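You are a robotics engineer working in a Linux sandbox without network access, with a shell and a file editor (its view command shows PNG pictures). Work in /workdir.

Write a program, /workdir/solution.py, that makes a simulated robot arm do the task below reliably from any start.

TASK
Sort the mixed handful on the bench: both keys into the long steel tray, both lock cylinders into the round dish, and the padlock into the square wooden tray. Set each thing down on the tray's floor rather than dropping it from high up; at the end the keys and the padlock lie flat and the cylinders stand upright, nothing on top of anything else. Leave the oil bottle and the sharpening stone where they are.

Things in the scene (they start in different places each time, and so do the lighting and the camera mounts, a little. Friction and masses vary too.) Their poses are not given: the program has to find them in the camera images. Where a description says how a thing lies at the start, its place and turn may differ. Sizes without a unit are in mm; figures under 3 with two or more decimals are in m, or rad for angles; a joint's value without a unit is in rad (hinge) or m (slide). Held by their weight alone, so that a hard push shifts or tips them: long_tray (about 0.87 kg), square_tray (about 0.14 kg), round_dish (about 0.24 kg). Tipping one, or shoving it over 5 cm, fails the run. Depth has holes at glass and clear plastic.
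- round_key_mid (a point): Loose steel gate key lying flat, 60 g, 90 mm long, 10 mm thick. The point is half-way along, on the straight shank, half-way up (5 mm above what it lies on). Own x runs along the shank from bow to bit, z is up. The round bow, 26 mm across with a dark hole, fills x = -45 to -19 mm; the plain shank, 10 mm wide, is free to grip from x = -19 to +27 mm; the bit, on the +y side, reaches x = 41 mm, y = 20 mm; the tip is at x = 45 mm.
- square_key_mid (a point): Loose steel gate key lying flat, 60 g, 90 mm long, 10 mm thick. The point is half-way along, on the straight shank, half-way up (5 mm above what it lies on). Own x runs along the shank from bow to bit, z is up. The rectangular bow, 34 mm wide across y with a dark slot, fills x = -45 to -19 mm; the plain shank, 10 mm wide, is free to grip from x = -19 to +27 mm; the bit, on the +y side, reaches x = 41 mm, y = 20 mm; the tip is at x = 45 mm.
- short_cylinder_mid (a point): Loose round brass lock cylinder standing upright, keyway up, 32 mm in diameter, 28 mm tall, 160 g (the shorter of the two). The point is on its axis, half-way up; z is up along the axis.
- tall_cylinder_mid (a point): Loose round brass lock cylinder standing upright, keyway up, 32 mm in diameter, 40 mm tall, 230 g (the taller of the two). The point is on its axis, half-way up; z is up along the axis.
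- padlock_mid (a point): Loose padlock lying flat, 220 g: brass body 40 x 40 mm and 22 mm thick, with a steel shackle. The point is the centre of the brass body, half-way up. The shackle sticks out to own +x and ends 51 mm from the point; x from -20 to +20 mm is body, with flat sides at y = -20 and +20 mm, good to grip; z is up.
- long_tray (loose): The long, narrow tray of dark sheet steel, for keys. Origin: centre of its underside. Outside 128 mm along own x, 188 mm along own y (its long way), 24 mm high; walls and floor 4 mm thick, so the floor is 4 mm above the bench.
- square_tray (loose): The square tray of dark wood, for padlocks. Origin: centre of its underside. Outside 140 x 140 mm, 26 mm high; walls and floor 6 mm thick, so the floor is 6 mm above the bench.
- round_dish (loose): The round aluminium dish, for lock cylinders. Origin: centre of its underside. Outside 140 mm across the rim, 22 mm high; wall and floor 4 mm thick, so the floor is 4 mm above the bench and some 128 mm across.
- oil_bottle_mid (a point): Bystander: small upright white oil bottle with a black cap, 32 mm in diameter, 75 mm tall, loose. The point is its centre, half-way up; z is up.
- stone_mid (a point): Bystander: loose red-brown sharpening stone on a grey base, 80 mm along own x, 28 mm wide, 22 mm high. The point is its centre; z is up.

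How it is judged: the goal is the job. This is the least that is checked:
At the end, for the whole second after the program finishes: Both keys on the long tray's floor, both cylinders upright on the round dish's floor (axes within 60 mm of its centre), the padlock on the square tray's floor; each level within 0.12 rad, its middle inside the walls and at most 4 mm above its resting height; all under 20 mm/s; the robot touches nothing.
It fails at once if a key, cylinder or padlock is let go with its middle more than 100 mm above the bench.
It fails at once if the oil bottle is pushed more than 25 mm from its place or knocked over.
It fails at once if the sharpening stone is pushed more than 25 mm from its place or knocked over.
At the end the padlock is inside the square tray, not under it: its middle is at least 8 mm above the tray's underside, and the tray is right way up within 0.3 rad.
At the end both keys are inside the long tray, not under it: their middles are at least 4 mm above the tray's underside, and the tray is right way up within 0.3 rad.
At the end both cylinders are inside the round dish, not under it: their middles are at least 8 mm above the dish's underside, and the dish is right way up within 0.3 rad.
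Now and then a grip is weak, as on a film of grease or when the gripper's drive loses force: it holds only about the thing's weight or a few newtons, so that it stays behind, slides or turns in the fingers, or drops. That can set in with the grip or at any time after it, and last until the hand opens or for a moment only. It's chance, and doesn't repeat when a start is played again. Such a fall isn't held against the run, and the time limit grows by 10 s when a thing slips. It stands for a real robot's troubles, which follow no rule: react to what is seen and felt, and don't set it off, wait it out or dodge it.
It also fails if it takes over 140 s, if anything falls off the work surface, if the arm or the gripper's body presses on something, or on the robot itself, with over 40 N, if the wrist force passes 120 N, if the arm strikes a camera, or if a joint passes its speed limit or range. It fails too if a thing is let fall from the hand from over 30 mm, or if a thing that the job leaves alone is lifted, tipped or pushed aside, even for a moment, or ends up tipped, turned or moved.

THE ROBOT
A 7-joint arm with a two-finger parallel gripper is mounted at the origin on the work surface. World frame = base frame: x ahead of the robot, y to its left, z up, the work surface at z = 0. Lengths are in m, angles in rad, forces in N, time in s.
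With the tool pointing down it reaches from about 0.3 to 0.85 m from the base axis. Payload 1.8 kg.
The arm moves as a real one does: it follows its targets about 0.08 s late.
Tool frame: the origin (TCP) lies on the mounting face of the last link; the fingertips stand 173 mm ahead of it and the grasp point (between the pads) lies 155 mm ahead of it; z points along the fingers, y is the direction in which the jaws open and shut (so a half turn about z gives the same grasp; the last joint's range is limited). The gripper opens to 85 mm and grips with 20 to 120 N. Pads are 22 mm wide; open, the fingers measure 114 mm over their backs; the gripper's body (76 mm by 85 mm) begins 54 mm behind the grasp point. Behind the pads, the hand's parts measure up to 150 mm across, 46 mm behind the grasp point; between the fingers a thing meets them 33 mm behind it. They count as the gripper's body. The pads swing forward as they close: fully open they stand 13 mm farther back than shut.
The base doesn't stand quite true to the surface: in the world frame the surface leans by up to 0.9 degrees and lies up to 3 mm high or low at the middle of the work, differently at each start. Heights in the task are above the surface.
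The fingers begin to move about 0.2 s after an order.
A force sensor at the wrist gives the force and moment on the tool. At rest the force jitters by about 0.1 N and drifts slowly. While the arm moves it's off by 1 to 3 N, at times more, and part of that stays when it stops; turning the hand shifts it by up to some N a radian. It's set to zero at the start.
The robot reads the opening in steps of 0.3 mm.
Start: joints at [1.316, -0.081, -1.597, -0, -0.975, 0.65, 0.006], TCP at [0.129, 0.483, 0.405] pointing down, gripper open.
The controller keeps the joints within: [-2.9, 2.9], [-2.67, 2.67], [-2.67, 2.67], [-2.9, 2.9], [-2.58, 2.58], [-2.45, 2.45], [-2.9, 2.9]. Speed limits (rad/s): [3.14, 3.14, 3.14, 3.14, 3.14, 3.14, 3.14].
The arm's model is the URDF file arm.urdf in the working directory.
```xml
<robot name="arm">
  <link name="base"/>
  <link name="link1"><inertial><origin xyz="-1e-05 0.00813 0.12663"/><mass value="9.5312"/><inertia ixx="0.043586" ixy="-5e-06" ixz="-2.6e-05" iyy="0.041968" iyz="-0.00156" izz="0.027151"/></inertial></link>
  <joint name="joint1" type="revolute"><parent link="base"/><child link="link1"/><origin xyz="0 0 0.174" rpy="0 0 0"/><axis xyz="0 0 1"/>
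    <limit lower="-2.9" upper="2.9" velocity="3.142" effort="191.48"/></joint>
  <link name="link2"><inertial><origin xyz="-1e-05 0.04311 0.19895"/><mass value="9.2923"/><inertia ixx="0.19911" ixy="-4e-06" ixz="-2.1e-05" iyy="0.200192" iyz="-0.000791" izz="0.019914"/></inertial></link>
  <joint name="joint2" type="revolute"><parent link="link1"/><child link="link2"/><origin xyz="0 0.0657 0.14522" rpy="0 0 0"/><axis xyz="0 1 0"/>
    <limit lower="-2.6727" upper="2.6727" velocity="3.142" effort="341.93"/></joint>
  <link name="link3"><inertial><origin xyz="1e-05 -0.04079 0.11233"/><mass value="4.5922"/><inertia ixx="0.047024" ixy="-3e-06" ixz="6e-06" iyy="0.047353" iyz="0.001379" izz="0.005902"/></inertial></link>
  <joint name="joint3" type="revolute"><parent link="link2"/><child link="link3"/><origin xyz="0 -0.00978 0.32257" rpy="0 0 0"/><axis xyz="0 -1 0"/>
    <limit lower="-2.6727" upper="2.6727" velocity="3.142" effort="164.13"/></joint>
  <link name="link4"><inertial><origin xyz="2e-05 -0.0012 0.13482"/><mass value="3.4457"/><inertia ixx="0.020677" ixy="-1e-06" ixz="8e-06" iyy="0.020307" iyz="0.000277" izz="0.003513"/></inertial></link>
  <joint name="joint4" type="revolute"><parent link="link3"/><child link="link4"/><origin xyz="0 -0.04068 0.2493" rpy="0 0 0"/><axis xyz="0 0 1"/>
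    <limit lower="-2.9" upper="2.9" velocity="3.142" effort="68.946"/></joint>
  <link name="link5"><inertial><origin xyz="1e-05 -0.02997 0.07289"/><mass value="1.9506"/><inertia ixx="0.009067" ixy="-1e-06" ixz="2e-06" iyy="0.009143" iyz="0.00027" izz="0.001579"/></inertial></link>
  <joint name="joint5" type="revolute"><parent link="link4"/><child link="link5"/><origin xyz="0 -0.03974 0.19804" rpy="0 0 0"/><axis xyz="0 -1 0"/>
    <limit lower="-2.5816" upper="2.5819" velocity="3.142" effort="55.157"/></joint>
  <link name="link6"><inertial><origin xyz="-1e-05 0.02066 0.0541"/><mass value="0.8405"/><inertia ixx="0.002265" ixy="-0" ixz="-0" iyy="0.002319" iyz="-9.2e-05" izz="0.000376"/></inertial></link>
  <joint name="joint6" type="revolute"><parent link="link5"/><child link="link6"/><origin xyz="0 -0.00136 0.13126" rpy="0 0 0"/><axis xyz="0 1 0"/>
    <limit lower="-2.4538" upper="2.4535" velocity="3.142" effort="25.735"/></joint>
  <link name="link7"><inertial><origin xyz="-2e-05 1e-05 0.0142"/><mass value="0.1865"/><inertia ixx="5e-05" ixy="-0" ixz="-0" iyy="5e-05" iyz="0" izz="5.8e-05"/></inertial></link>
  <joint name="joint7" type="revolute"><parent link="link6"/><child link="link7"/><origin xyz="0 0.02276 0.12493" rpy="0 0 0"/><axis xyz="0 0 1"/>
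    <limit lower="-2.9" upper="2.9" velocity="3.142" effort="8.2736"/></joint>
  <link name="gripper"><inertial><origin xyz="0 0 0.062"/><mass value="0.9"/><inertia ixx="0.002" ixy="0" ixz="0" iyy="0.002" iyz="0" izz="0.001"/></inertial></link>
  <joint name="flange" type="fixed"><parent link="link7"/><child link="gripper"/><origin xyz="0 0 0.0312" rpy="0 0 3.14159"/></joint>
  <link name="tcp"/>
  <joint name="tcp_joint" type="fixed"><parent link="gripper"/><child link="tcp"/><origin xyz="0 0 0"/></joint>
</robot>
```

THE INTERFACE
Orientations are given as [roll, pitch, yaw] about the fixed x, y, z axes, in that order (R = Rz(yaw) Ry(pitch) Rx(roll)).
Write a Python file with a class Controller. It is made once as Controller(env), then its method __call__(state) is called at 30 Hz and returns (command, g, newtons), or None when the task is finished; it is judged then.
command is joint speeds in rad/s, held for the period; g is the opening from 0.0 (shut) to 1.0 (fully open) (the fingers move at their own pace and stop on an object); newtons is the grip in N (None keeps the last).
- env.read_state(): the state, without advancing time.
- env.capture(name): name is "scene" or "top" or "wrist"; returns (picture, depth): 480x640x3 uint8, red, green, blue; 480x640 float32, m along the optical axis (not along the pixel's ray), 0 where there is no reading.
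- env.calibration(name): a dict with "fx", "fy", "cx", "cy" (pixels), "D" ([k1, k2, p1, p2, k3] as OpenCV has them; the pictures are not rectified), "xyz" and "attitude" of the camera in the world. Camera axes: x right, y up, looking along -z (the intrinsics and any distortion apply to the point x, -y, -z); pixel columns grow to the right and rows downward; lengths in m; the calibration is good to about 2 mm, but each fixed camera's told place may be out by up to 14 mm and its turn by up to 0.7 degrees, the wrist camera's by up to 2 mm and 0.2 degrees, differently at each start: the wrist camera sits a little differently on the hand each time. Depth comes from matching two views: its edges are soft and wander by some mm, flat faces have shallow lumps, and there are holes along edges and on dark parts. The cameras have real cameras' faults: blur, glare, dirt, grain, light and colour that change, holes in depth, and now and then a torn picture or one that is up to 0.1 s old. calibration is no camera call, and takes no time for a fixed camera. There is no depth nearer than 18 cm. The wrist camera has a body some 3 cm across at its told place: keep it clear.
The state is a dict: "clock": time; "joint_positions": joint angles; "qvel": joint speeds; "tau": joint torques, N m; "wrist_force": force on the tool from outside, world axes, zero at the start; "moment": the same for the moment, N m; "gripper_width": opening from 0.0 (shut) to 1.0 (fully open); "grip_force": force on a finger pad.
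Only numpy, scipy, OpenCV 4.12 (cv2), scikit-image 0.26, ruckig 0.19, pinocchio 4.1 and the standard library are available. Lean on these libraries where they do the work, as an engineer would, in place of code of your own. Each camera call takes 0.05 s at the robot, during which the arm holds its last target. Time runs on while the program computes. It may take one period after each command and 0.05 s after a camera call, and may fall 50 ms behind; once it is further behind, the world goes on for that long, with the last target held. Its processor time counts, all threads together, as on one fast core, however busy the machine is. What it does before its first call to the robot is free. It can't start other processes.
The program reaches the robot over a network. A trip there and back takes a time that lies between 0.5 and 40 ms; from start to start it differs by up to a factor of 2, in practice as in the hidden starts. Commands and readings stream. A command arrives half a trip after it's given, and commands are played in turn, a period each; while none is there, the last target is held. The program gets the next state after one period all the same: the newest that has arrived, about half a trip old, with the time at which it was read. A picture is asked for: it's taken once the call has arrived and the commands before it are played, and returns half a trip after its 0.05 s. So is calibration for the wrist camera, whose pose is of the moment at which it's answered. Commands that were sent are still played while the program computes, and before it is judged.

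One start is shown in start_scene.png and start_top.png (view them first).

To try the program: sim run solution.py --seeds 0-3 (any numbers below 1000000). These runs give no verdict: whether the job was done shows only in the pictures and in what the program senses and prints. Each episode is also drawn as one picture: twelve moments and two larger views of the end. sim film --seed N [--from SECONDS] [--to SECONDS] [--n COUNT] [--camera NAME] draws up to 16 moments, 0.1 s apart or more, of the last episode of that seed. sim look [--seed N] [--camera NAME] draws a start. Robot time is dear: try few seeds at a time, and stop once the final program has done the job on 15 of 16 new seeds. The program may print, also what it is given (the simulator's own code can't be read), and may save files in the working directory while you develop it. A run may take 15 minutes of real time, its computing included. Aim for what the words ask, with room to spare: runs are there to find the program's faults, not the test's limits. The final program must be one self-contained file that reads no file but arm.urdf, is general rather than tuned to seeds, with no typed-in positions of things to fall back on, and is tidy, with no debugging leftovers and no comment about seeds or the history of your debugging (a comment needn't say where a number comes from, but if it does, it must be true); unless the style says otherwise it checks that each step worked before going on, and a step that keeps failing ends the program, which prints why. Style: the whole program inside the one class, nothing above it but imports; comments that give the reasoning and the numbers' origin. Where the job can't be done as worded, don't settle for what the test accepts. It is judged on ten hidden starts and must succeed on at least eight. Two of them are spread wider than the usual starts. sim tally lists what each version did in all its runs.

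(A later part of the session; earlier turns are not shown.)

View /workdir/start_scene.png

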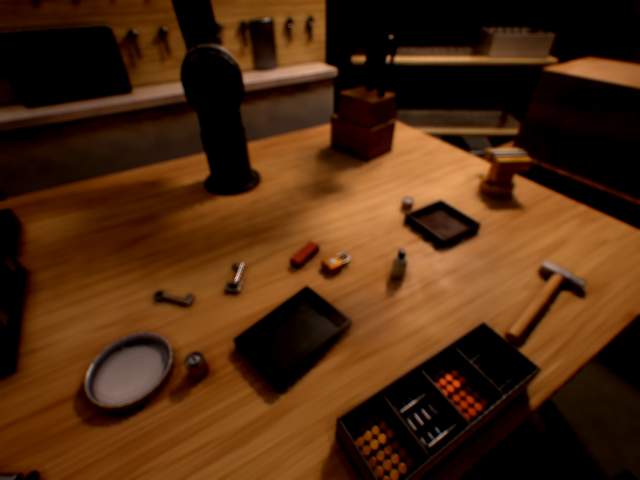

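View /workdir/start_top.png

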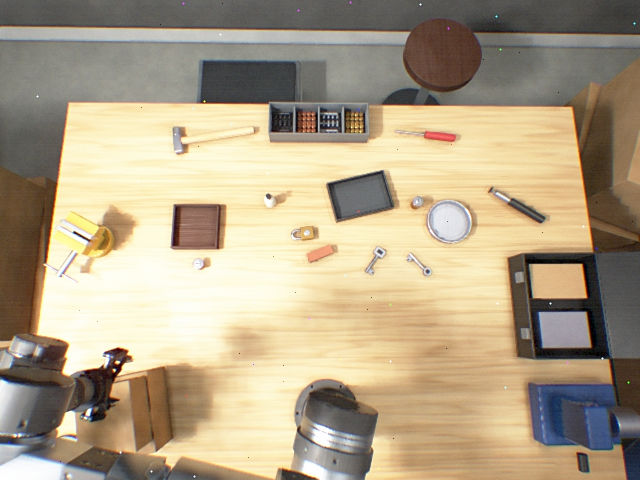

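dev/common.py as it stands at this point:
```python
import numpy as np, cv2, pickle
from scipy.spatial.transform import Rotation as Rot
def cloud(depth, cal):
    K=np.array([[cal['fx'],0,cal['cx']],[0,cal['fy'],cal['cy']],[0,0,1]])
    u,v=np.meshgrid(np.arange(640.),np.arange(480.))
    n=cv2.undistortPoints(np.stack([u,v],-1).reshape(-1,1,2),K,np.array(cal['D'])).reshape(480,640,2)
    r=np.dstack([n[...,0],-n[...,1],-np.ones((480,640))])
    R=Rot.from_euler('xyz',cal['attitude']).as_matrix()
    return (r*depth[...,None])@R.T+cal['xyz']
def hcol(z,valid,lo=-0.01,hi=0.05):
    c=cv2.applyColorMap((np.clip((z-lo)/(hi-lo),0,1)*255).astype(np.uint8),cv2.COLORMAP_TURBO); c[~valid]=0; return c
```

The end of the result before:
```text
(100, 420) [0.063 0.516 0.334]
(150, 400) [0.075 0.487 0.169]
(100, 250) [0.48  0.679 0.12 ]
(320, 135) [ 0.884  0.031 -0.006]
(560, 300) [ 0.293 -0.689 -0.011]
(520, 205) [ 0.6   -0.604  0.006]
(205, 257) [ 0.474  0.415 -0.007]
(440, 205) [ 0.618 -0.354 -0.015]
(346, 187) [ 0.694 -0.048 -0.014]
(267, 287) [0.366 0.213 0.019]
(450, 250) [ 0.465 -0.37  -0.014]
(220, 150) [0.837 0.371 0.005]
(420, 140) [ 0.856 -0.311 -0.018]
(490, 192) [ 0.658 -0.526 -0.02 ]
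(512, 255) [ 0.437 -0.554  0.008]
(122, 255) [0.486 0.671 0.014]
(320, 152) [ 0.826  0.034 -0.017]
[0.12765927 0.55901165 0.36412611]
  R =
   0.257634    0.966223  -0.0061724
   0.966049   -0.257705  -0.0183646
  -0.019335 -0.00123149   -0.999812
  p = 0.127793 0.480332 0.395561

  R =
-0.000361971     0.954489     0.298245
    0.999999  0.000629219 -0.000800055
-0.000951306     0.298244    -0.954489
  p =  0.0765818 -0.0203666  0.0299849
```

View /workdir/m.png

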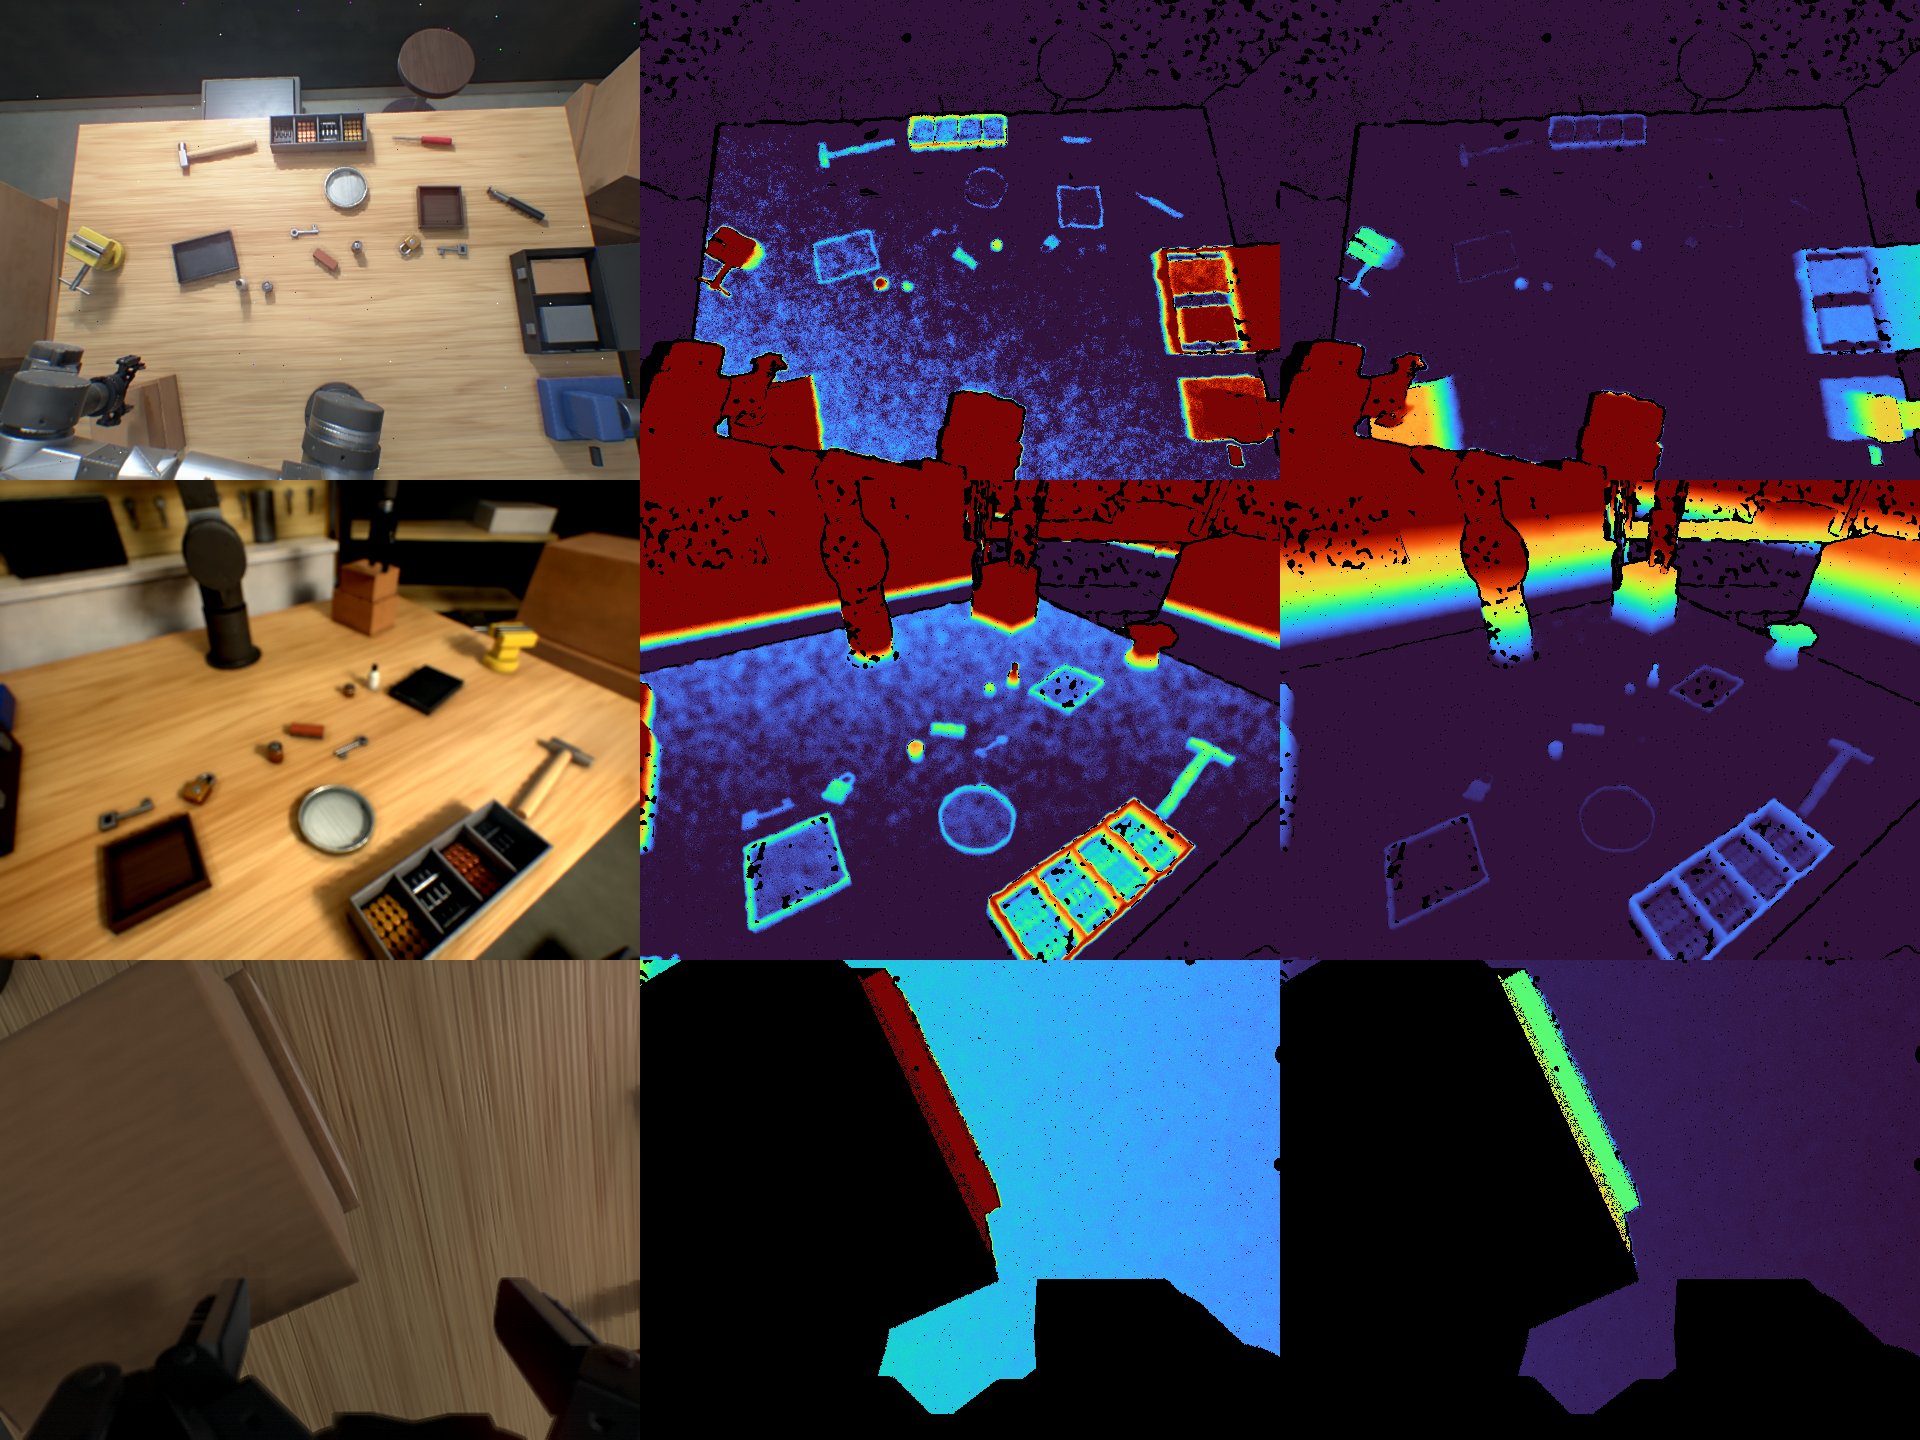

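```bash
cd /workdir; cat > dev/probe1.py <<'E'
import numpy as np, pickle, time, os
import pinocchio as pin
from ruckig import Ruckig, InputParameter, Trajectory
from scipy.spatial.transform import Rotation as Rot
class Controller:
    DT=1/30
    def __init__(s, env):
        s.m=pin.buildModelFromUrdf('arm.urdf'); s.d=s.m.createData(); s.f=s.m.getFrameId('tcp')
        s.env=env; s.gen=s.job(); s.g=1.; s.views=[]
        s.q=np.array([1.316, -0.081, -1.597, -0, -0.975, 0.65, 0.006]); s.q0=s.q.copy()
    def __call__(s, st):
        s.st=st
        v=next(s.gen,None)
        return None if v is None else (v,s.g,40)
    def fk(s,q):
        pin.framesForwardKinematics(s.m,s.d,q); return s.d.oMf[s.f].copy()
    def ik(s,T,q):
        for i in range(4):
            C=s.fk(q); e=np.r_[T.translation-C.translation,pin.log3(T.rotation@C.rotation.T)]
            J=pin.computeFrameJacobian(s.m,s.d,q,s.f,pin.LOCAL_WORLD_ALIGNED)
            Ji=J.T@np.linalg.inv(J@J.T+1e-6*np.eye(6)); n=np.zeros(7); n[5]=0.02*(0.65-q[5])
            q=q+Ji@e+(n-Ji@J@n)*(i<2)
        return q
    def move(s,p,v=0.5,stop=None):
        i=InputParameter(1); i.current_position=[0]; i.target_position=[1]; d=np.array(p)-s.p
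        L=max(np.linalg.norm(d[:3]),abs(d[3])*0.3,1e-4); i.max_velocity=[v/L]; i.max_acceleration=[1.5/L]; i.max_jerk=[8/L]
        t=Trajectory(1); Ruckig(1).calculate(i,t); p0=s.p.copy()
        for k in range(1,int(t.duration/s.DT)+2):
            s.p=p0+d*t.at_time(min(k*s.DT,t.duration))[0][0]
            T=pin.SE3(Rot.from_euler('xyz',[np.pi,0,s.p[3]]).as_matrix(),s.p[:3].copy())
            q=s.ik(T,s.q); w=(q-s.q)/s.DT; s.q=q; yield w
            if stop and stop(): return
    def wait(s,t,log=False):
        for k in range(int(t*30)):
            yield np.zeros(7)
            if log: print(round(s.st['clock'],2),((s.st['joint_positions']-s.q)*1e3).round(1),((s.fk(s.st['joint_positions']).translation-s.p[:3])*1e3).round(1))
    def view(s):
        im=s.env.capture('wrist'); cal=s.env.calibration('wrist'); st=s.env.read_state(); s.views.append((im,cal,st))
        X=s.fk(st['joint_positions']).inverse()*pin.SE3(Rot.from_euler('xyz',cal['attitude']).as_matrix(),np.array(cal['xyz']))
        print('view',round(st['clock'],2),s.q.round(2),((st['joint_positions']-s.q)*1e3).round(1),(X.translation*1e3).round(2),Rot.from_matrix(X.rotation).as_euler('xyz').round(4),st['wrist_force'].round(1))
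    def job(s):
        top=(s.env.capture('top'),s.env.calibration('top'))
        T=s.fk(s.q); s.p=np.r_[T.translation,np.arctan2(T.rotation[1,0],T.rotation[0,0])]
        yield from s.wait(0.5,True)
        yield from s.move(s.p+[0,0,0.09,0])
        for y in [0.47,0.22,-0.03,-0.28,-0.5]:
            yield from s.move([0.53,y,0.5,np.pi/2]); yield from s.wait(0.4,y==0.22); s.view()
        for y in [-0.35,-0.15,0.05,0.25]:
            yield from s.move([0.47,y,0.30,0]); yield from s.wait(0.4); s.view()
        s.g=0
        yield from s.move([0.3,0.0,0.20,0]); yield from s.wait(0.4); s.view()
        f0=s.st['wrist_force'][2]
        def stop():
            z=s.fk(s.st['joint_positions']).translation[2]
            if z<0.183: print(round(s.p[2]*1e3,1),round(z*1e3,1),(s.st['wrist_force']).round(1))
            return s.st['wrist_force'][2]-f0>4
        yield from s.move([0.3,0,0.16,0],0.02,stop)
        for k in range(8): yield np.zeros(7); stop()
        yield from s.move([0.3,0.0,0.30,0]); yield from s.wait(0.4); s.view()
        n=len([f for f in os.listdir('data') if f.startswith('s')])
        pickle.dump((top,s.views),open(f'data/s{n}.pkl','wb'))
E
sim run dev/probe1.py --seeds 1; sim run dev/probe1.py --seeds 5 | grep -E "view|seed|peaks"
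```

```text
seed 1: ran (20.98 s)
  peaks (forces smoothed over 0.04 s; joint_speed as a share of its limit): {'wrist_N': 19.6, 'joint_speed': 0.57}
  printed:
    0.08 [  0.3   5.6 -12.7   1.4  -2.4   0.5   0.2] [-1.4 -3.1 -9.7]
    0.12 [  0.4   5.1 -11.9   1.3  -2.2   0.4   0.2] [-1.3 -2.8 -9. ]
    0.15 [  0.4   4.8 -11.4   1.3  -2.    0.3   0.2] [-1.2 -2.7 -8.6]
    0.18 [  0.4   5.1 -11.9   1.4  -2.2   0.4   0.2] [-1.3 -2.8 -9. ]
    0.22 [  0.3   5.6 -12.6   1.5  -2.5   0.6   0.2] [-1.4 -3.1 -9.6]
    0.25 [  0.3   5.8 -12.9   1.5  -2.5   0.6   0.2] [-1.4 -3.2 -9.9]
    0.28 [  0.3   5.5 -12.4   1.4  -2.4   0.4   0.2] [-1.3 -3.  -9.5]
    0.32 [  0.3   5.1 -11.9   1.4  -2.2   0.3   0.2] [-1.3 -2.8 -9. ]
    0.35 [  0.4   5.  -11.7   1.4  -2.2   0.3   0.2] [-1.3 -2.8 -8.8]
    0.38 [  0.3   5.3 -12.1   1.4  -2.3   0.4   0.2] [-1.3 -2.9 -9.2]
    0.42 [  0.3   5.6 -12.6   1.5  -2.4   0.6   0.2] [-1.3 -3.1 -9.6]
    0.45 [  0.3   5.6 -12.6   1.5  -2.5   0.5   0.2] [-1.3 -3.1 -9.6]
    0.48 [  0.3   5.3 -12.2   1.4  -2.3   0.4   0.2] [-1.3 -2.9 -9.3]
    0.52 [  0.3   5.1 -11.8   1.4  -2.2   0.4   0.2] [-1.3 -2.8 -8.9]
    0.55 [  0.3   5.1 -11.9   1.4  -2.2   0.4   0.2] [-1.3 -2.8 -9. ]
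    view 3.07 [ 0.73  0.56 -0.7  -0.   -0.89  0.99 -0.84] [-0.2  0.9  0.1 -0.1 -0.3  1.   0.3] [ 76.36 -20.34  30.58] [2.8374e+00 9.0000e-04 1.5712e+00] [0.5 0.6 0.1]
    4.13 [ 0.8 -2.9  3.5 -0.1  0.7  0.8  1.2] [-0.2  0.4  3.5]
    4.17 [ 1.1 -2.7  2.2  0.1  0.1  0.5  0.6] [-0.5  0.5  2.7]
    4.2 [ 1.3 -2.9  1.9  0.1 -0.2  0.5  0.3] [-0.7  0.6  2.6]
    4.23 [ 1.1 -3.3  2.  -0.  -0.2  0.5  0.2] [-0.7  0.4  2.9]
    4.27 [ 0.9 -3.5  2.3 -0.2 -0.1  0.4  0.2] [-0.6  0.3  3.2]
    4.3 [ 0.9 -3.5  2.3 -0.2 -0.1  0.3  0.2] [-0.6  0.3  3.2]
    4.33 [ 1.1 -3.2  1.9 -0.  -0.2  0.5  0.1] [-0.7  0.4  2.8]
    4.37 [ 1.2 -3.1  1.4  0.  -0.1  0.4  0.1] [-0.7  0.5  2.5]
    4.4 [ 1.1 -3.   1.1  0.  -0.2  0.5  0.2] [-0.7  0.4  2.3]
    4.43 [ 0.9 -2.9  0.9 -0.1 -0.2  0.5  0.2] [-0.7  0.3  2.1]
    4.47 [ 0.9 -2.7  0.9 -0.1 -0.1  0.3  0.1] [-0.6  0.3  2. ]
    4.5 [ 1.1 -2.3  0.7 -0.  -0.2  0.4  0.1] [-0.6  0.4  1.7]
    view 4.55 [ 0.4   0.19 -1.1  -0.   -1.17  0.68 -1.17] [ 1.1 -1.7  0.4  0.  -0.2  0.4  0.2] [ 76.35 -20.35  30.58] [2.8375e+00 9.0000e-04 1.5712e+00] [ 0.7  0.9 -0.4]
    view 6.04 [-0.05  0.07 -1.22  0.   -1.22  0.63 -1.62] [-0.9  0.4 -1.1 -0.1 -1.   0.   0.1] [ 76.37 -20.35  30.58] [2.8375e+00 9.0000e-04 1.5712e+00] [ 0.6  0.4 -0.1]
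    view 7.53 [-0.48  0.26 -1.03  0.   -1.14  0.71 -2.05] [ 1.5 -0.9 -0.7 -0.   1.4  1.4  0.1] [ 76.37 -20.35  30.55] [2.8375e+00 9.0000e-04 1.5712e+00] [ 0.4  1.  -0.4]
    view 8.97 [-0.75  0.68 -0.52  0.   -0.98  0.96 -2.32] [-1.5  1.3  1.  -0.2  0.1  1.7  0.1] [ 76.37 -20.35  30.59] [2.8375e+00 9.0000e-04 1.5712e+00] [ 0.3  0.7 -0.6]
    view 10.89 [-0.63  0.3  -1.38 -0.   -1.1   0.36 -0.63] [ 0.5 -1.9  0.8 -0.1 -0.9 -0.   0. ] [ 76.38 -20.35  30.57] [2.8375e+00 9.0000e-04 1.5713e+00] [-4.3  0.3 -0.3]
    view 12.31 [-0.3   0.01 -1.7  -0.   -1.06  0.37 -0.3 ] [ 0.7 -0.4 -0.  -0.  -0.2  0.4  0.2] [ 76.35 -20.35  30.56] [2.8374e+00 9.0000e-04 1.5712e+00] [-4.3  0.3 -0.1]
    view 13.72 [ 0.11 -0.09 -1.81 -0.   -0.96  0.46  0.11] [-0.2 -0.5 -0.6  0.  -0.4  0.6  0.3] [ 76.37 -20.36  30.58] [2.8375e+00 9.0000e-04 1.5712e+00] [-4.4  0.4 -0.4]
    view 15.15 [ 0.49  0.06 -1.68 -0.   -0.83  0.57  0.49] [ 0.4 -0.7 -0.7  0.  -0.6  0.7  0.3] [ 76.38 -20.36  30.52] [2.8376e+00 9.0000e-04 1.5712e+00] [-4.7 -0.2 -0.4]
    view 16.77 [ 0.01 -0.61 -2.42 -0.   -0.94  0.39  0.01] [ 1.3 -0.8  0.8 -0.1 -0.2  0.2  0.3] [ 76.37 -20.35  30.55] [2.8375e+00 9.0000e-04 1.5712e+00] [-4.7 -0.1 -0.1]
    181.0 182.4 [-4.7  0.2 -0.1]
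    180.3 181.8 [-4.7  0.4 -0.1]
    179.7 181.1 [-4.5  0.6 -0. ]
    179.0 180.4 [-4.   0.3  0. ]
    178.3 179.8 [-4.2  0.4 -0.3]
    177.7 179.1 [-4.5  0.7 -0.2]
    177.0 178.4 [-4.3  0.3 -0.3]
    176.3 177.8 [-4.5  0.2  0. ]
    175.7 177.1 [-4.5  0.2 -0.2]
    175.0 176.5 [-4.3  0.4 -0. ]
    174.3 175.8 [-4.   0.1 -0.2]
    173.7 175.8 [-6.3  0.6  1.9]
    173.0 175.7 [-6.9 -0.2 15.4]
    173.0 175.6 [-7.7  0.1 21.2]
    173.0 175.6 [-8.5 -0.  21.9]
    173.0 175.6 [-8.5  0.1 20.9]
    173.0 175.6 [-8.6  0.2 20.1]
    173.0 175.6 [-8.6  0.  19.5]
    173.0 175.6 [-8.5  0.1 19.8]
    173.0 175.6 [-8.4  0.1 19.2]
    173.0 175.6 [-8.8 -0.  19.1]
    view 19.68 [ 0.01 -0.8  -2.34 -0.   -0.91  0.69  0.01] [ 0.2 -2.2 -1.1 -0.   0.   0.5  0.2] [ 76.39 -20.35  30.54] [2.8376e+00 9.0000e-04 1.5712e+00] [-4.8 -0.1 -0.4]
seed 1 drawn, picture: /workdir/pics/film_2_1.png
1 run
seed 5: ran (21.15 s)
  peaks (forces smoothed over 0.04 s; joint_speed as a share of its limit): {'wrist_N': 13.02, 'joint_speed': 0.57}
    view 3.07 [ 0.73  0.56 -0.7  -0.   -0.89  0.99 -0.84] [ 0.1  0.9  0.3  0.  -0.2  1.1  0.3] [ 76.36 -20.35  30.56] [2.8375e+00 9.0000e-04 1.5712e+00] [-0.3 -0.6  0.1]
    view 4.56 [ 0.4   0.19 -1.1  -0.   -1.17  0.68 -1.17] [ 1.  -1.7  0.3 -0.5 -0.1  0.4  0.1] [ 76.36 -20.36  30.5 ] [2.8375e+00 1.0000e-03 1.5712e+00] [-0.3 -0.4  0.1]
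    view 6.04 [-0.05  0.07 -1.22  0.   -1.22  0.63 -1.62] [-0.8  0.5 -1.2 -0.5 -1.1  0.   0.1] [ 76.37 -20.33  30.58] [2.8375e+00 9.0000e-04 1.5712e+00] [ 0.1 -0.7 -0.1]
    view 7.53 [-0.48  0.26 -1.03  0.   -1.14  0.71 -2.05] [ 1.4 -0.8 -0.7  0.2  1.3  1.5  0.1] [ 76.38 -20.33  30.54] [2.8374e+00 1.0000e-03 1.5712e+00] [-0.5 -0.3  0.1]
    view 8.97 [-0.75  0.68 -0.52  0.   -0.98  0.96 -2.32] [-1.6  1.4  1.   0.1  0.   1.7  0.1] [ 76.39 -20.33  30.56] [2.8375e+00 9.0000e-04 1.5711e+00] [-0.4 -0.6 -0.1]
    view 10.89 [-0.63  0.3  -1.38 -0.   -1.1   0.36 -0.63] [ 0.4 -1.8  0.8  0.2 -0.9 -0.   0.1] [ 76.35 -20.34  30.57] [2.8374e+00 9.0000e-04 1.5712e+00] [ 2.2 -1.1  0.2]
    view 12.32 [-0.3   0.01 -1.7  -0.   -1.06  0.37 -0.3 ] [ 0.7 -0.4 -0.   0.2 -0.2  0.4  0.3] [ 76.38 -20.35  30.56] [2.8375e+00 9.0000e-04 1.5712e+00] [ 2.4 -0.9 -0. ]
    view 13.73 [ 0.11 -0.09 -1.81 -0.   -0.96  0.46  0.11] [-0.2 -0.5 -0.6  0.2 -0.4  0.6  0.3] [ 76.37 -20.36  30.55] [2.8375e+00 9.0000e-04 1.5711e+00] [ 2.3 -1.3  0. ]
    view 15.15 [ 0.49  0.06 -1.68 -0.   -0.83  0.57  0.49] [ 0.4 -0.8 -0.7  0.3 -0.7  0.7  0.3] [ 76.36 -20.35  30.58] [2.8375e+00 9.0000e-04 1.5712e+00] [ 2.1 -0.9  0.1]
    view 16.77 [ 0.01 -0.61 -2.42 -0.   -0.94  0.39  0.01] [ 1.3 -0.8  0.7  0.1 -0.2  0.2  0.3] [ 76.37 -20.36  30.56] [2.8375e+00 9.0000e-04 1.5712e+00] [ 2.3 -1.3  0.6]
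    view 19.85 [ 0.01 -0.8  -2.34 -0.   -0.91  0.69  0.01] [ 0.1 -1.7 -0.9  0.2  0.1  1.2  0.2] [ 76.37 -20.34  30.54] [2.8375e+00 9.0000e-04 1.5712e+00] [ 2.7 -1.   0. ]
seed 5 drawn, picture: /workdir/pics/film_3_5.png
```

```bash
cd /workdir; cat > dev/v1.py <<'E'
from common import *
import sys
top,views=pickle.load(open(sys.argv[1],'rb'))
T=[]
for (im,dep),cal,st in views:
    P=cloud(dep,cal); p=P[dep>0][::20]; k=np.abs(p[:,2])<0.02
    for it in range(6):
        A=np.c_[p[:,0]-0.5,p[:,1],np.ones(len(p))]; c=np.linalg.lstsq(A[k],p[k,2],rcond=None)[0]; r=p[:,2]-A@c; k=np.abs(r)<max(0.002,0.01/2**it)
    print((c*1e3).round(1),r[k].std(),'z at touch',(c[2]-0.2*c[0])*1e3)
    z=P[...,2]-(c[0]*(P[...,0]-0.5)+c[1]*P[...,1]+c[2])
    T.append(np.hstack([im[...,::-1],hcol(z,dep>0,-0.005,0.045)]))
cv2.imwrite('m.png',np.vstack([np.hstack(T[i:i+2]) for i in (0,2)]))
cv2.imwrite('m2.png',np.vstack([np.hstack(T[i:i+2]) for i in (5,7,9)]))
E
python3 dev/v1.py data/s1.pkl; python3 dev/v1.py data/s0.pkl
```

View /workdir/m.png

View /workdir/m2.png

```text
[-1.7 17.1 -1.6] 0.0008465320821884579 z at touch -1.3078876856575397
[-2.  16.8 -1.9] 0.0008594446011427681 z at touch -1.4628795509737127
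[ 1.9 17.5  0.1] 0.0008568933471116504 z at touch -0.2297670607971869
[ 3.6 16.9  0.9] 0.0008647786699706854 z at touch 0.16553831383506917
[ 4.9 15.   1.1] 0.000857119719354445 z at touch 0.12765355927598612
[10.9  9.3 -1.1] 0.0010212447213678282 z at touch -3.2400073448490327
[ 1.5 16.  -0.2] 0.0006848651803878625 z at touch -0.47641330925234027
[-0.5 16.4 -1. ] 0.000695379391728981 z at touch -0.8733944735359682
[-2.5 16.3 -1.7] 0.0006880068998652391 z at touch -1.1963546838561325
[-1.  16.3 -1.5] 0.0005867007964495118 z at touch -1.2619561318309347
[ 0.1 16.6 -0.8] 0.0006846177794167654 z at touch -0.7866380230337593
[-14.3   2.8  -0.3] 0.0008500824382118299 z at touch 2.551850336750361
[-14.6   2.   -0.7] 0.0008586153723034196 z at touch 2.219919810976573
[-11.2   2.4   0.7] 0.0008506996735385977 z at touch 2.9017029407424686
[-10.    1.9   1. ] 0.000854037085134232 z at touch 3.0006474234400096
[-8.5  0.4  1.1] 0.0008502444646320469 z at touch 2.8125954824498667
[-10.6   2.9   1.6] 0.0006853244422043495 z at touch 3.758094755437173
[-11.7   3.5   1.1] 0.000683021006949712 z at touch 3.4226986642187924
[-13.8   4.    0. ] 0.0006880209186294932 z at touch 2.800973882055136
[-18.5   8.7  -1.8] 0.0008629558480198783 z at touch 1.9145663742518166
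[-14.5   3.8  -0.3] 0.0005724652307881512 z at touch 2.636456024109258
[-13.1   4.1   0.3] 0.0006866031092565478 z at touch 2.92502682996828
```

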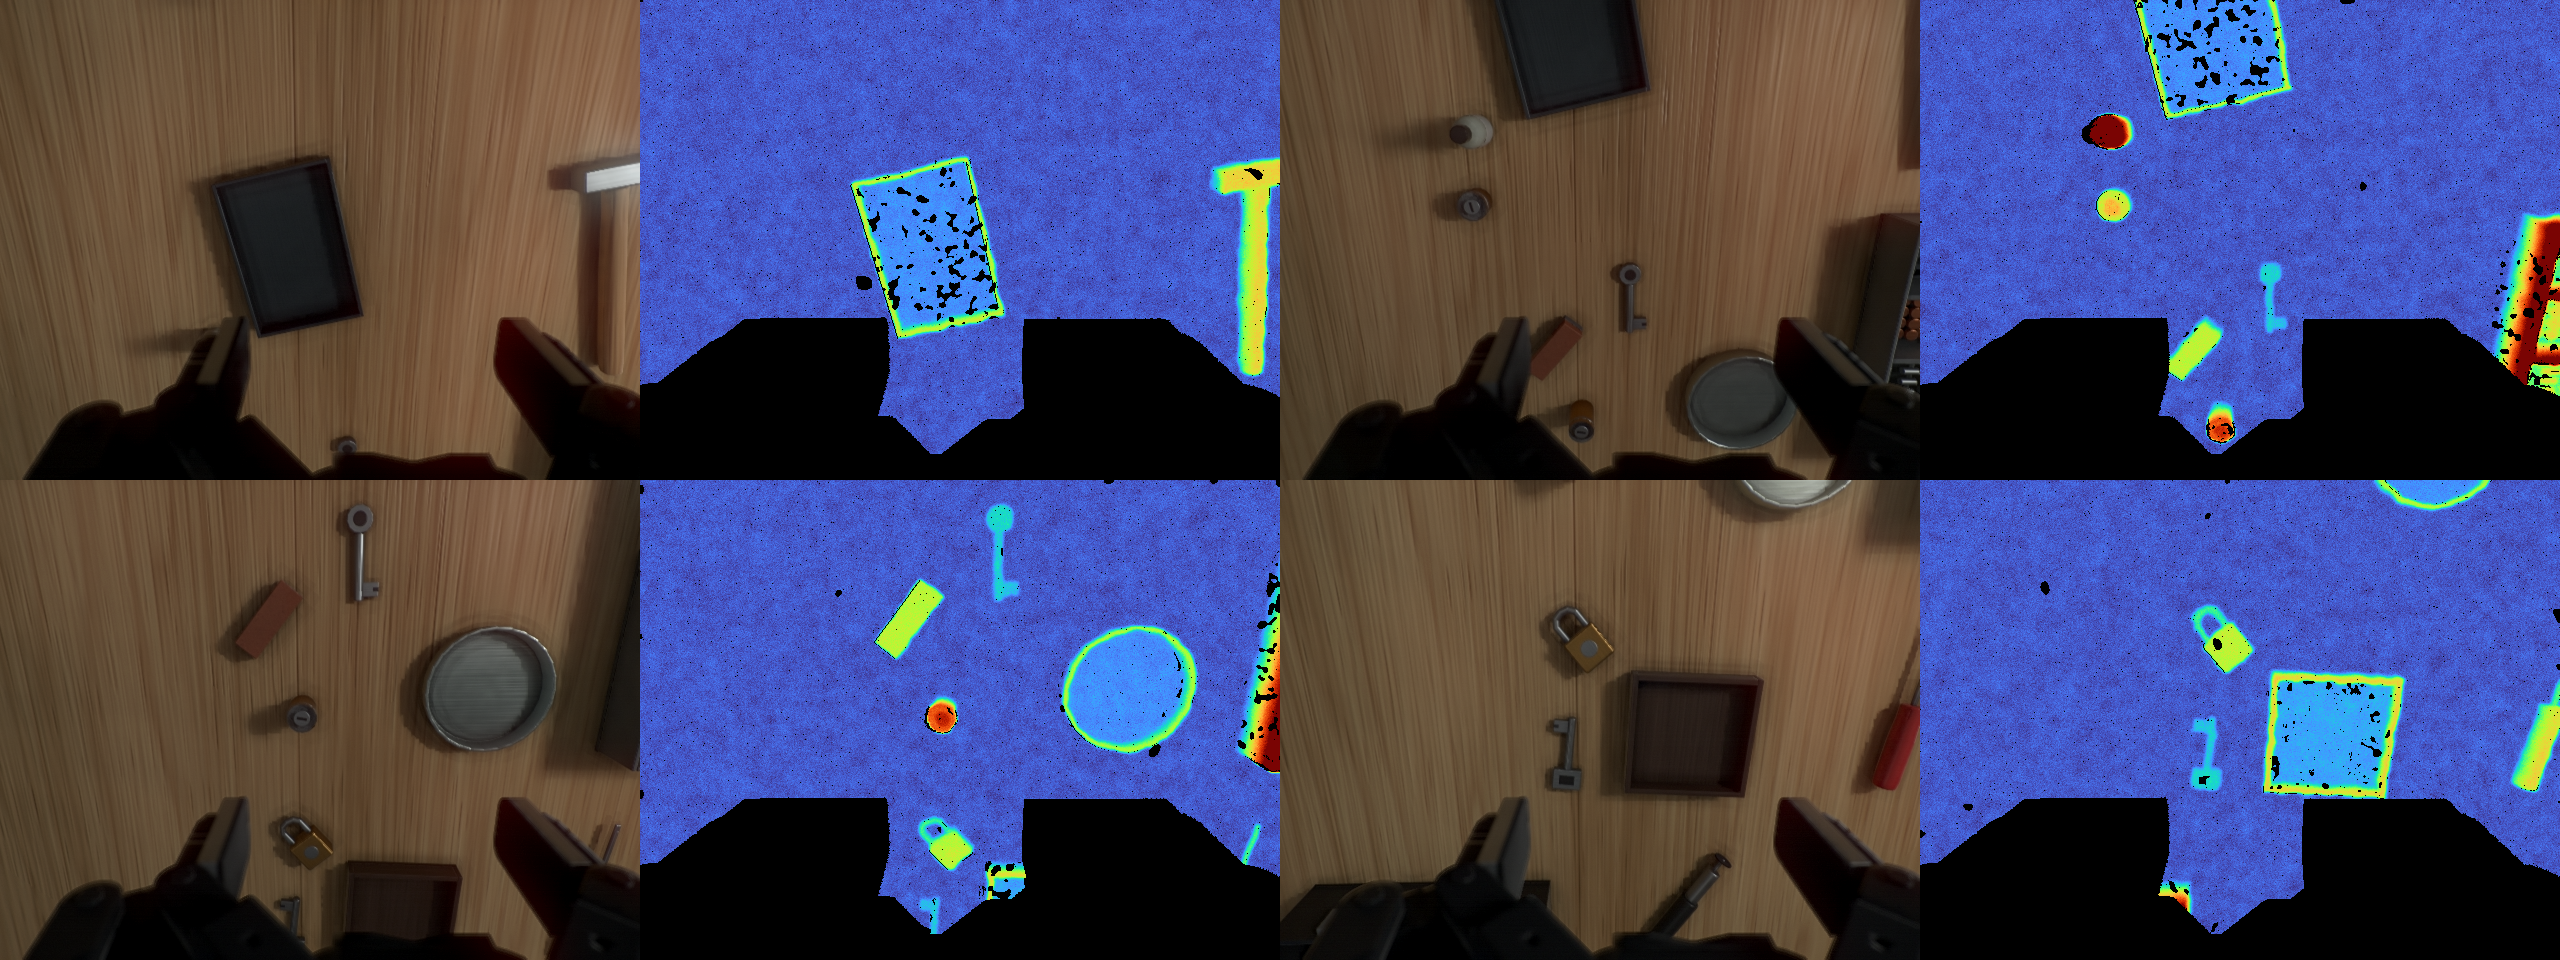

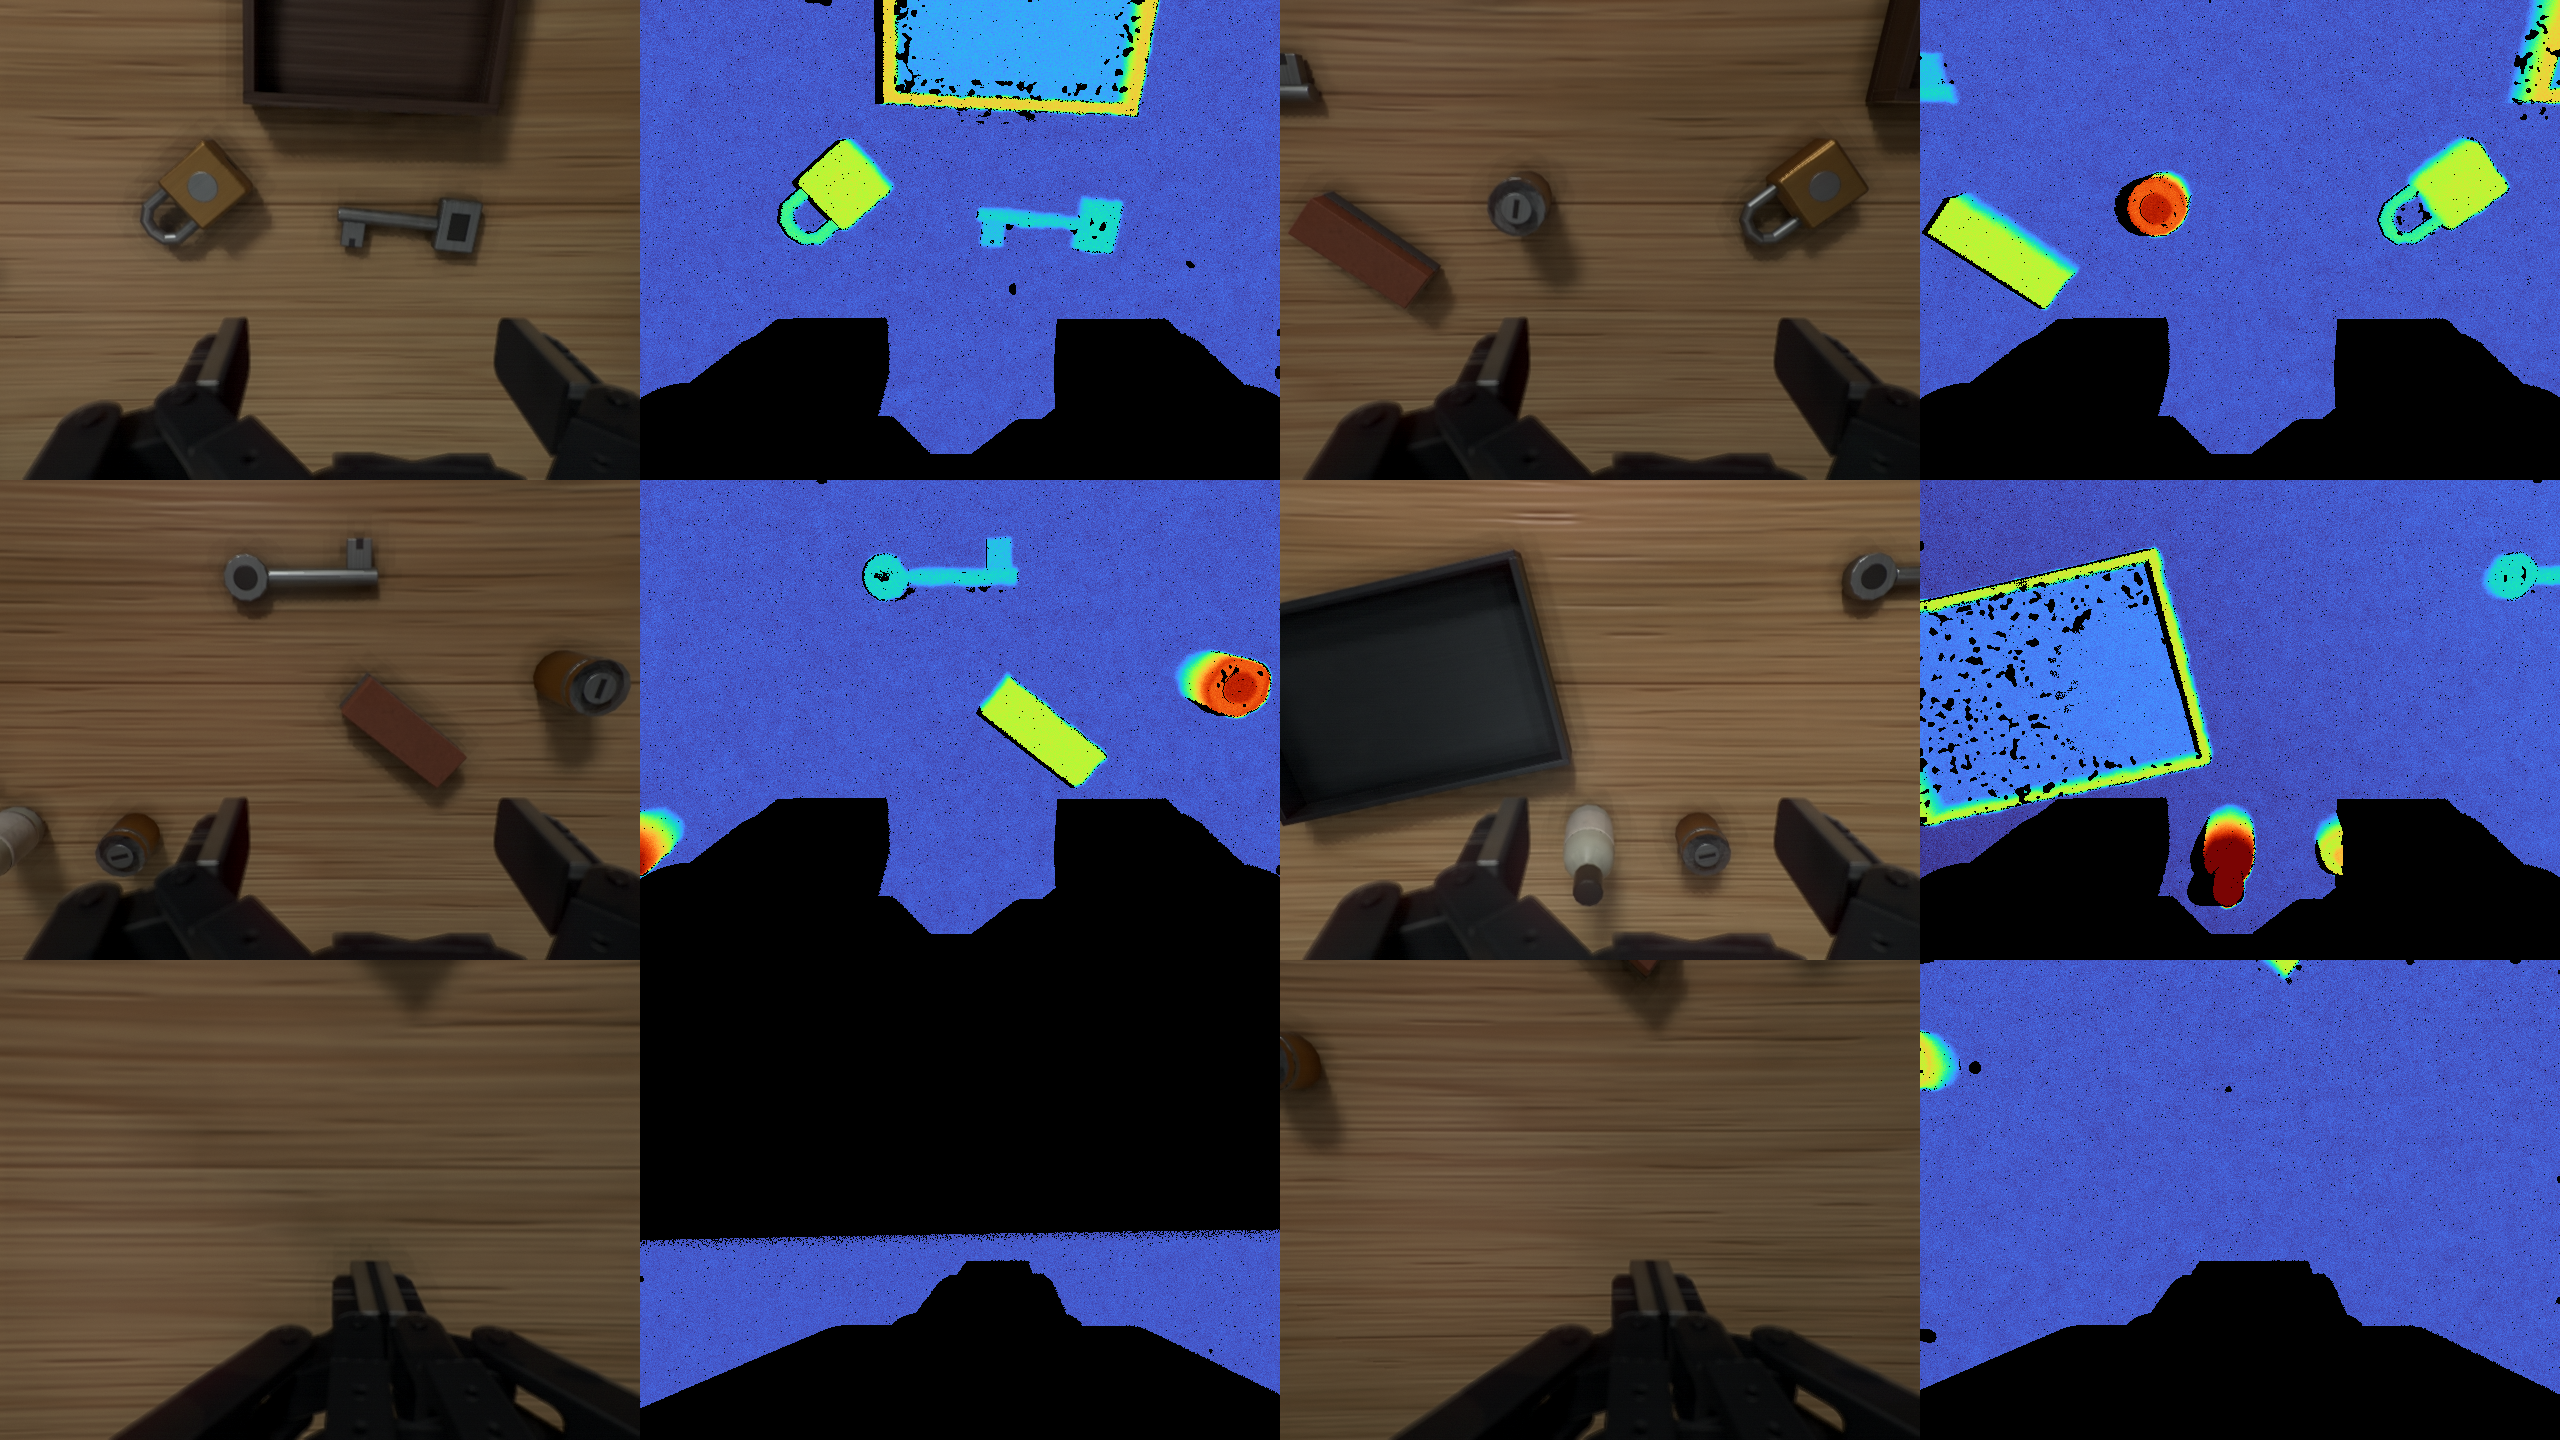

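```bash
cd /workdir; cat > dev/v2.py <<'E'
from common import *
T=[]
top,views=pickle.load(open('data/s0.pkl','rb'))
for i,(u,v) in [(7,(580,200)),(8,(420,365)),(7,(300,95)),(5,(195,190))]:
    (im,dep),cal,st=views[i]; P=cloud(dep,cal); u=min(u,560)
    z=P[...,2]-np.median(P[max(v-80,0):v+80,u-80:u+80,2][dep[max(v-80,0):v+80,u-80:u+80]>0])
    g=lambda a:cv2.resize(a[v-60:v+60,u-80:u+80],None,fx=3,fy=3,interpolation=cv2.INTER_NEAREST)
    T.append(np.vstack([g(np.clip(im[...,::-1]*2.,0,255).astype(np.uint8)),g(hcol(z,dep>0,0,0.015 if u==300 else 0.045))]))
cv2.imwrite('m.png',np.hstack(T))
E
python3 dev/v2.py
```

View /workdir/m.png

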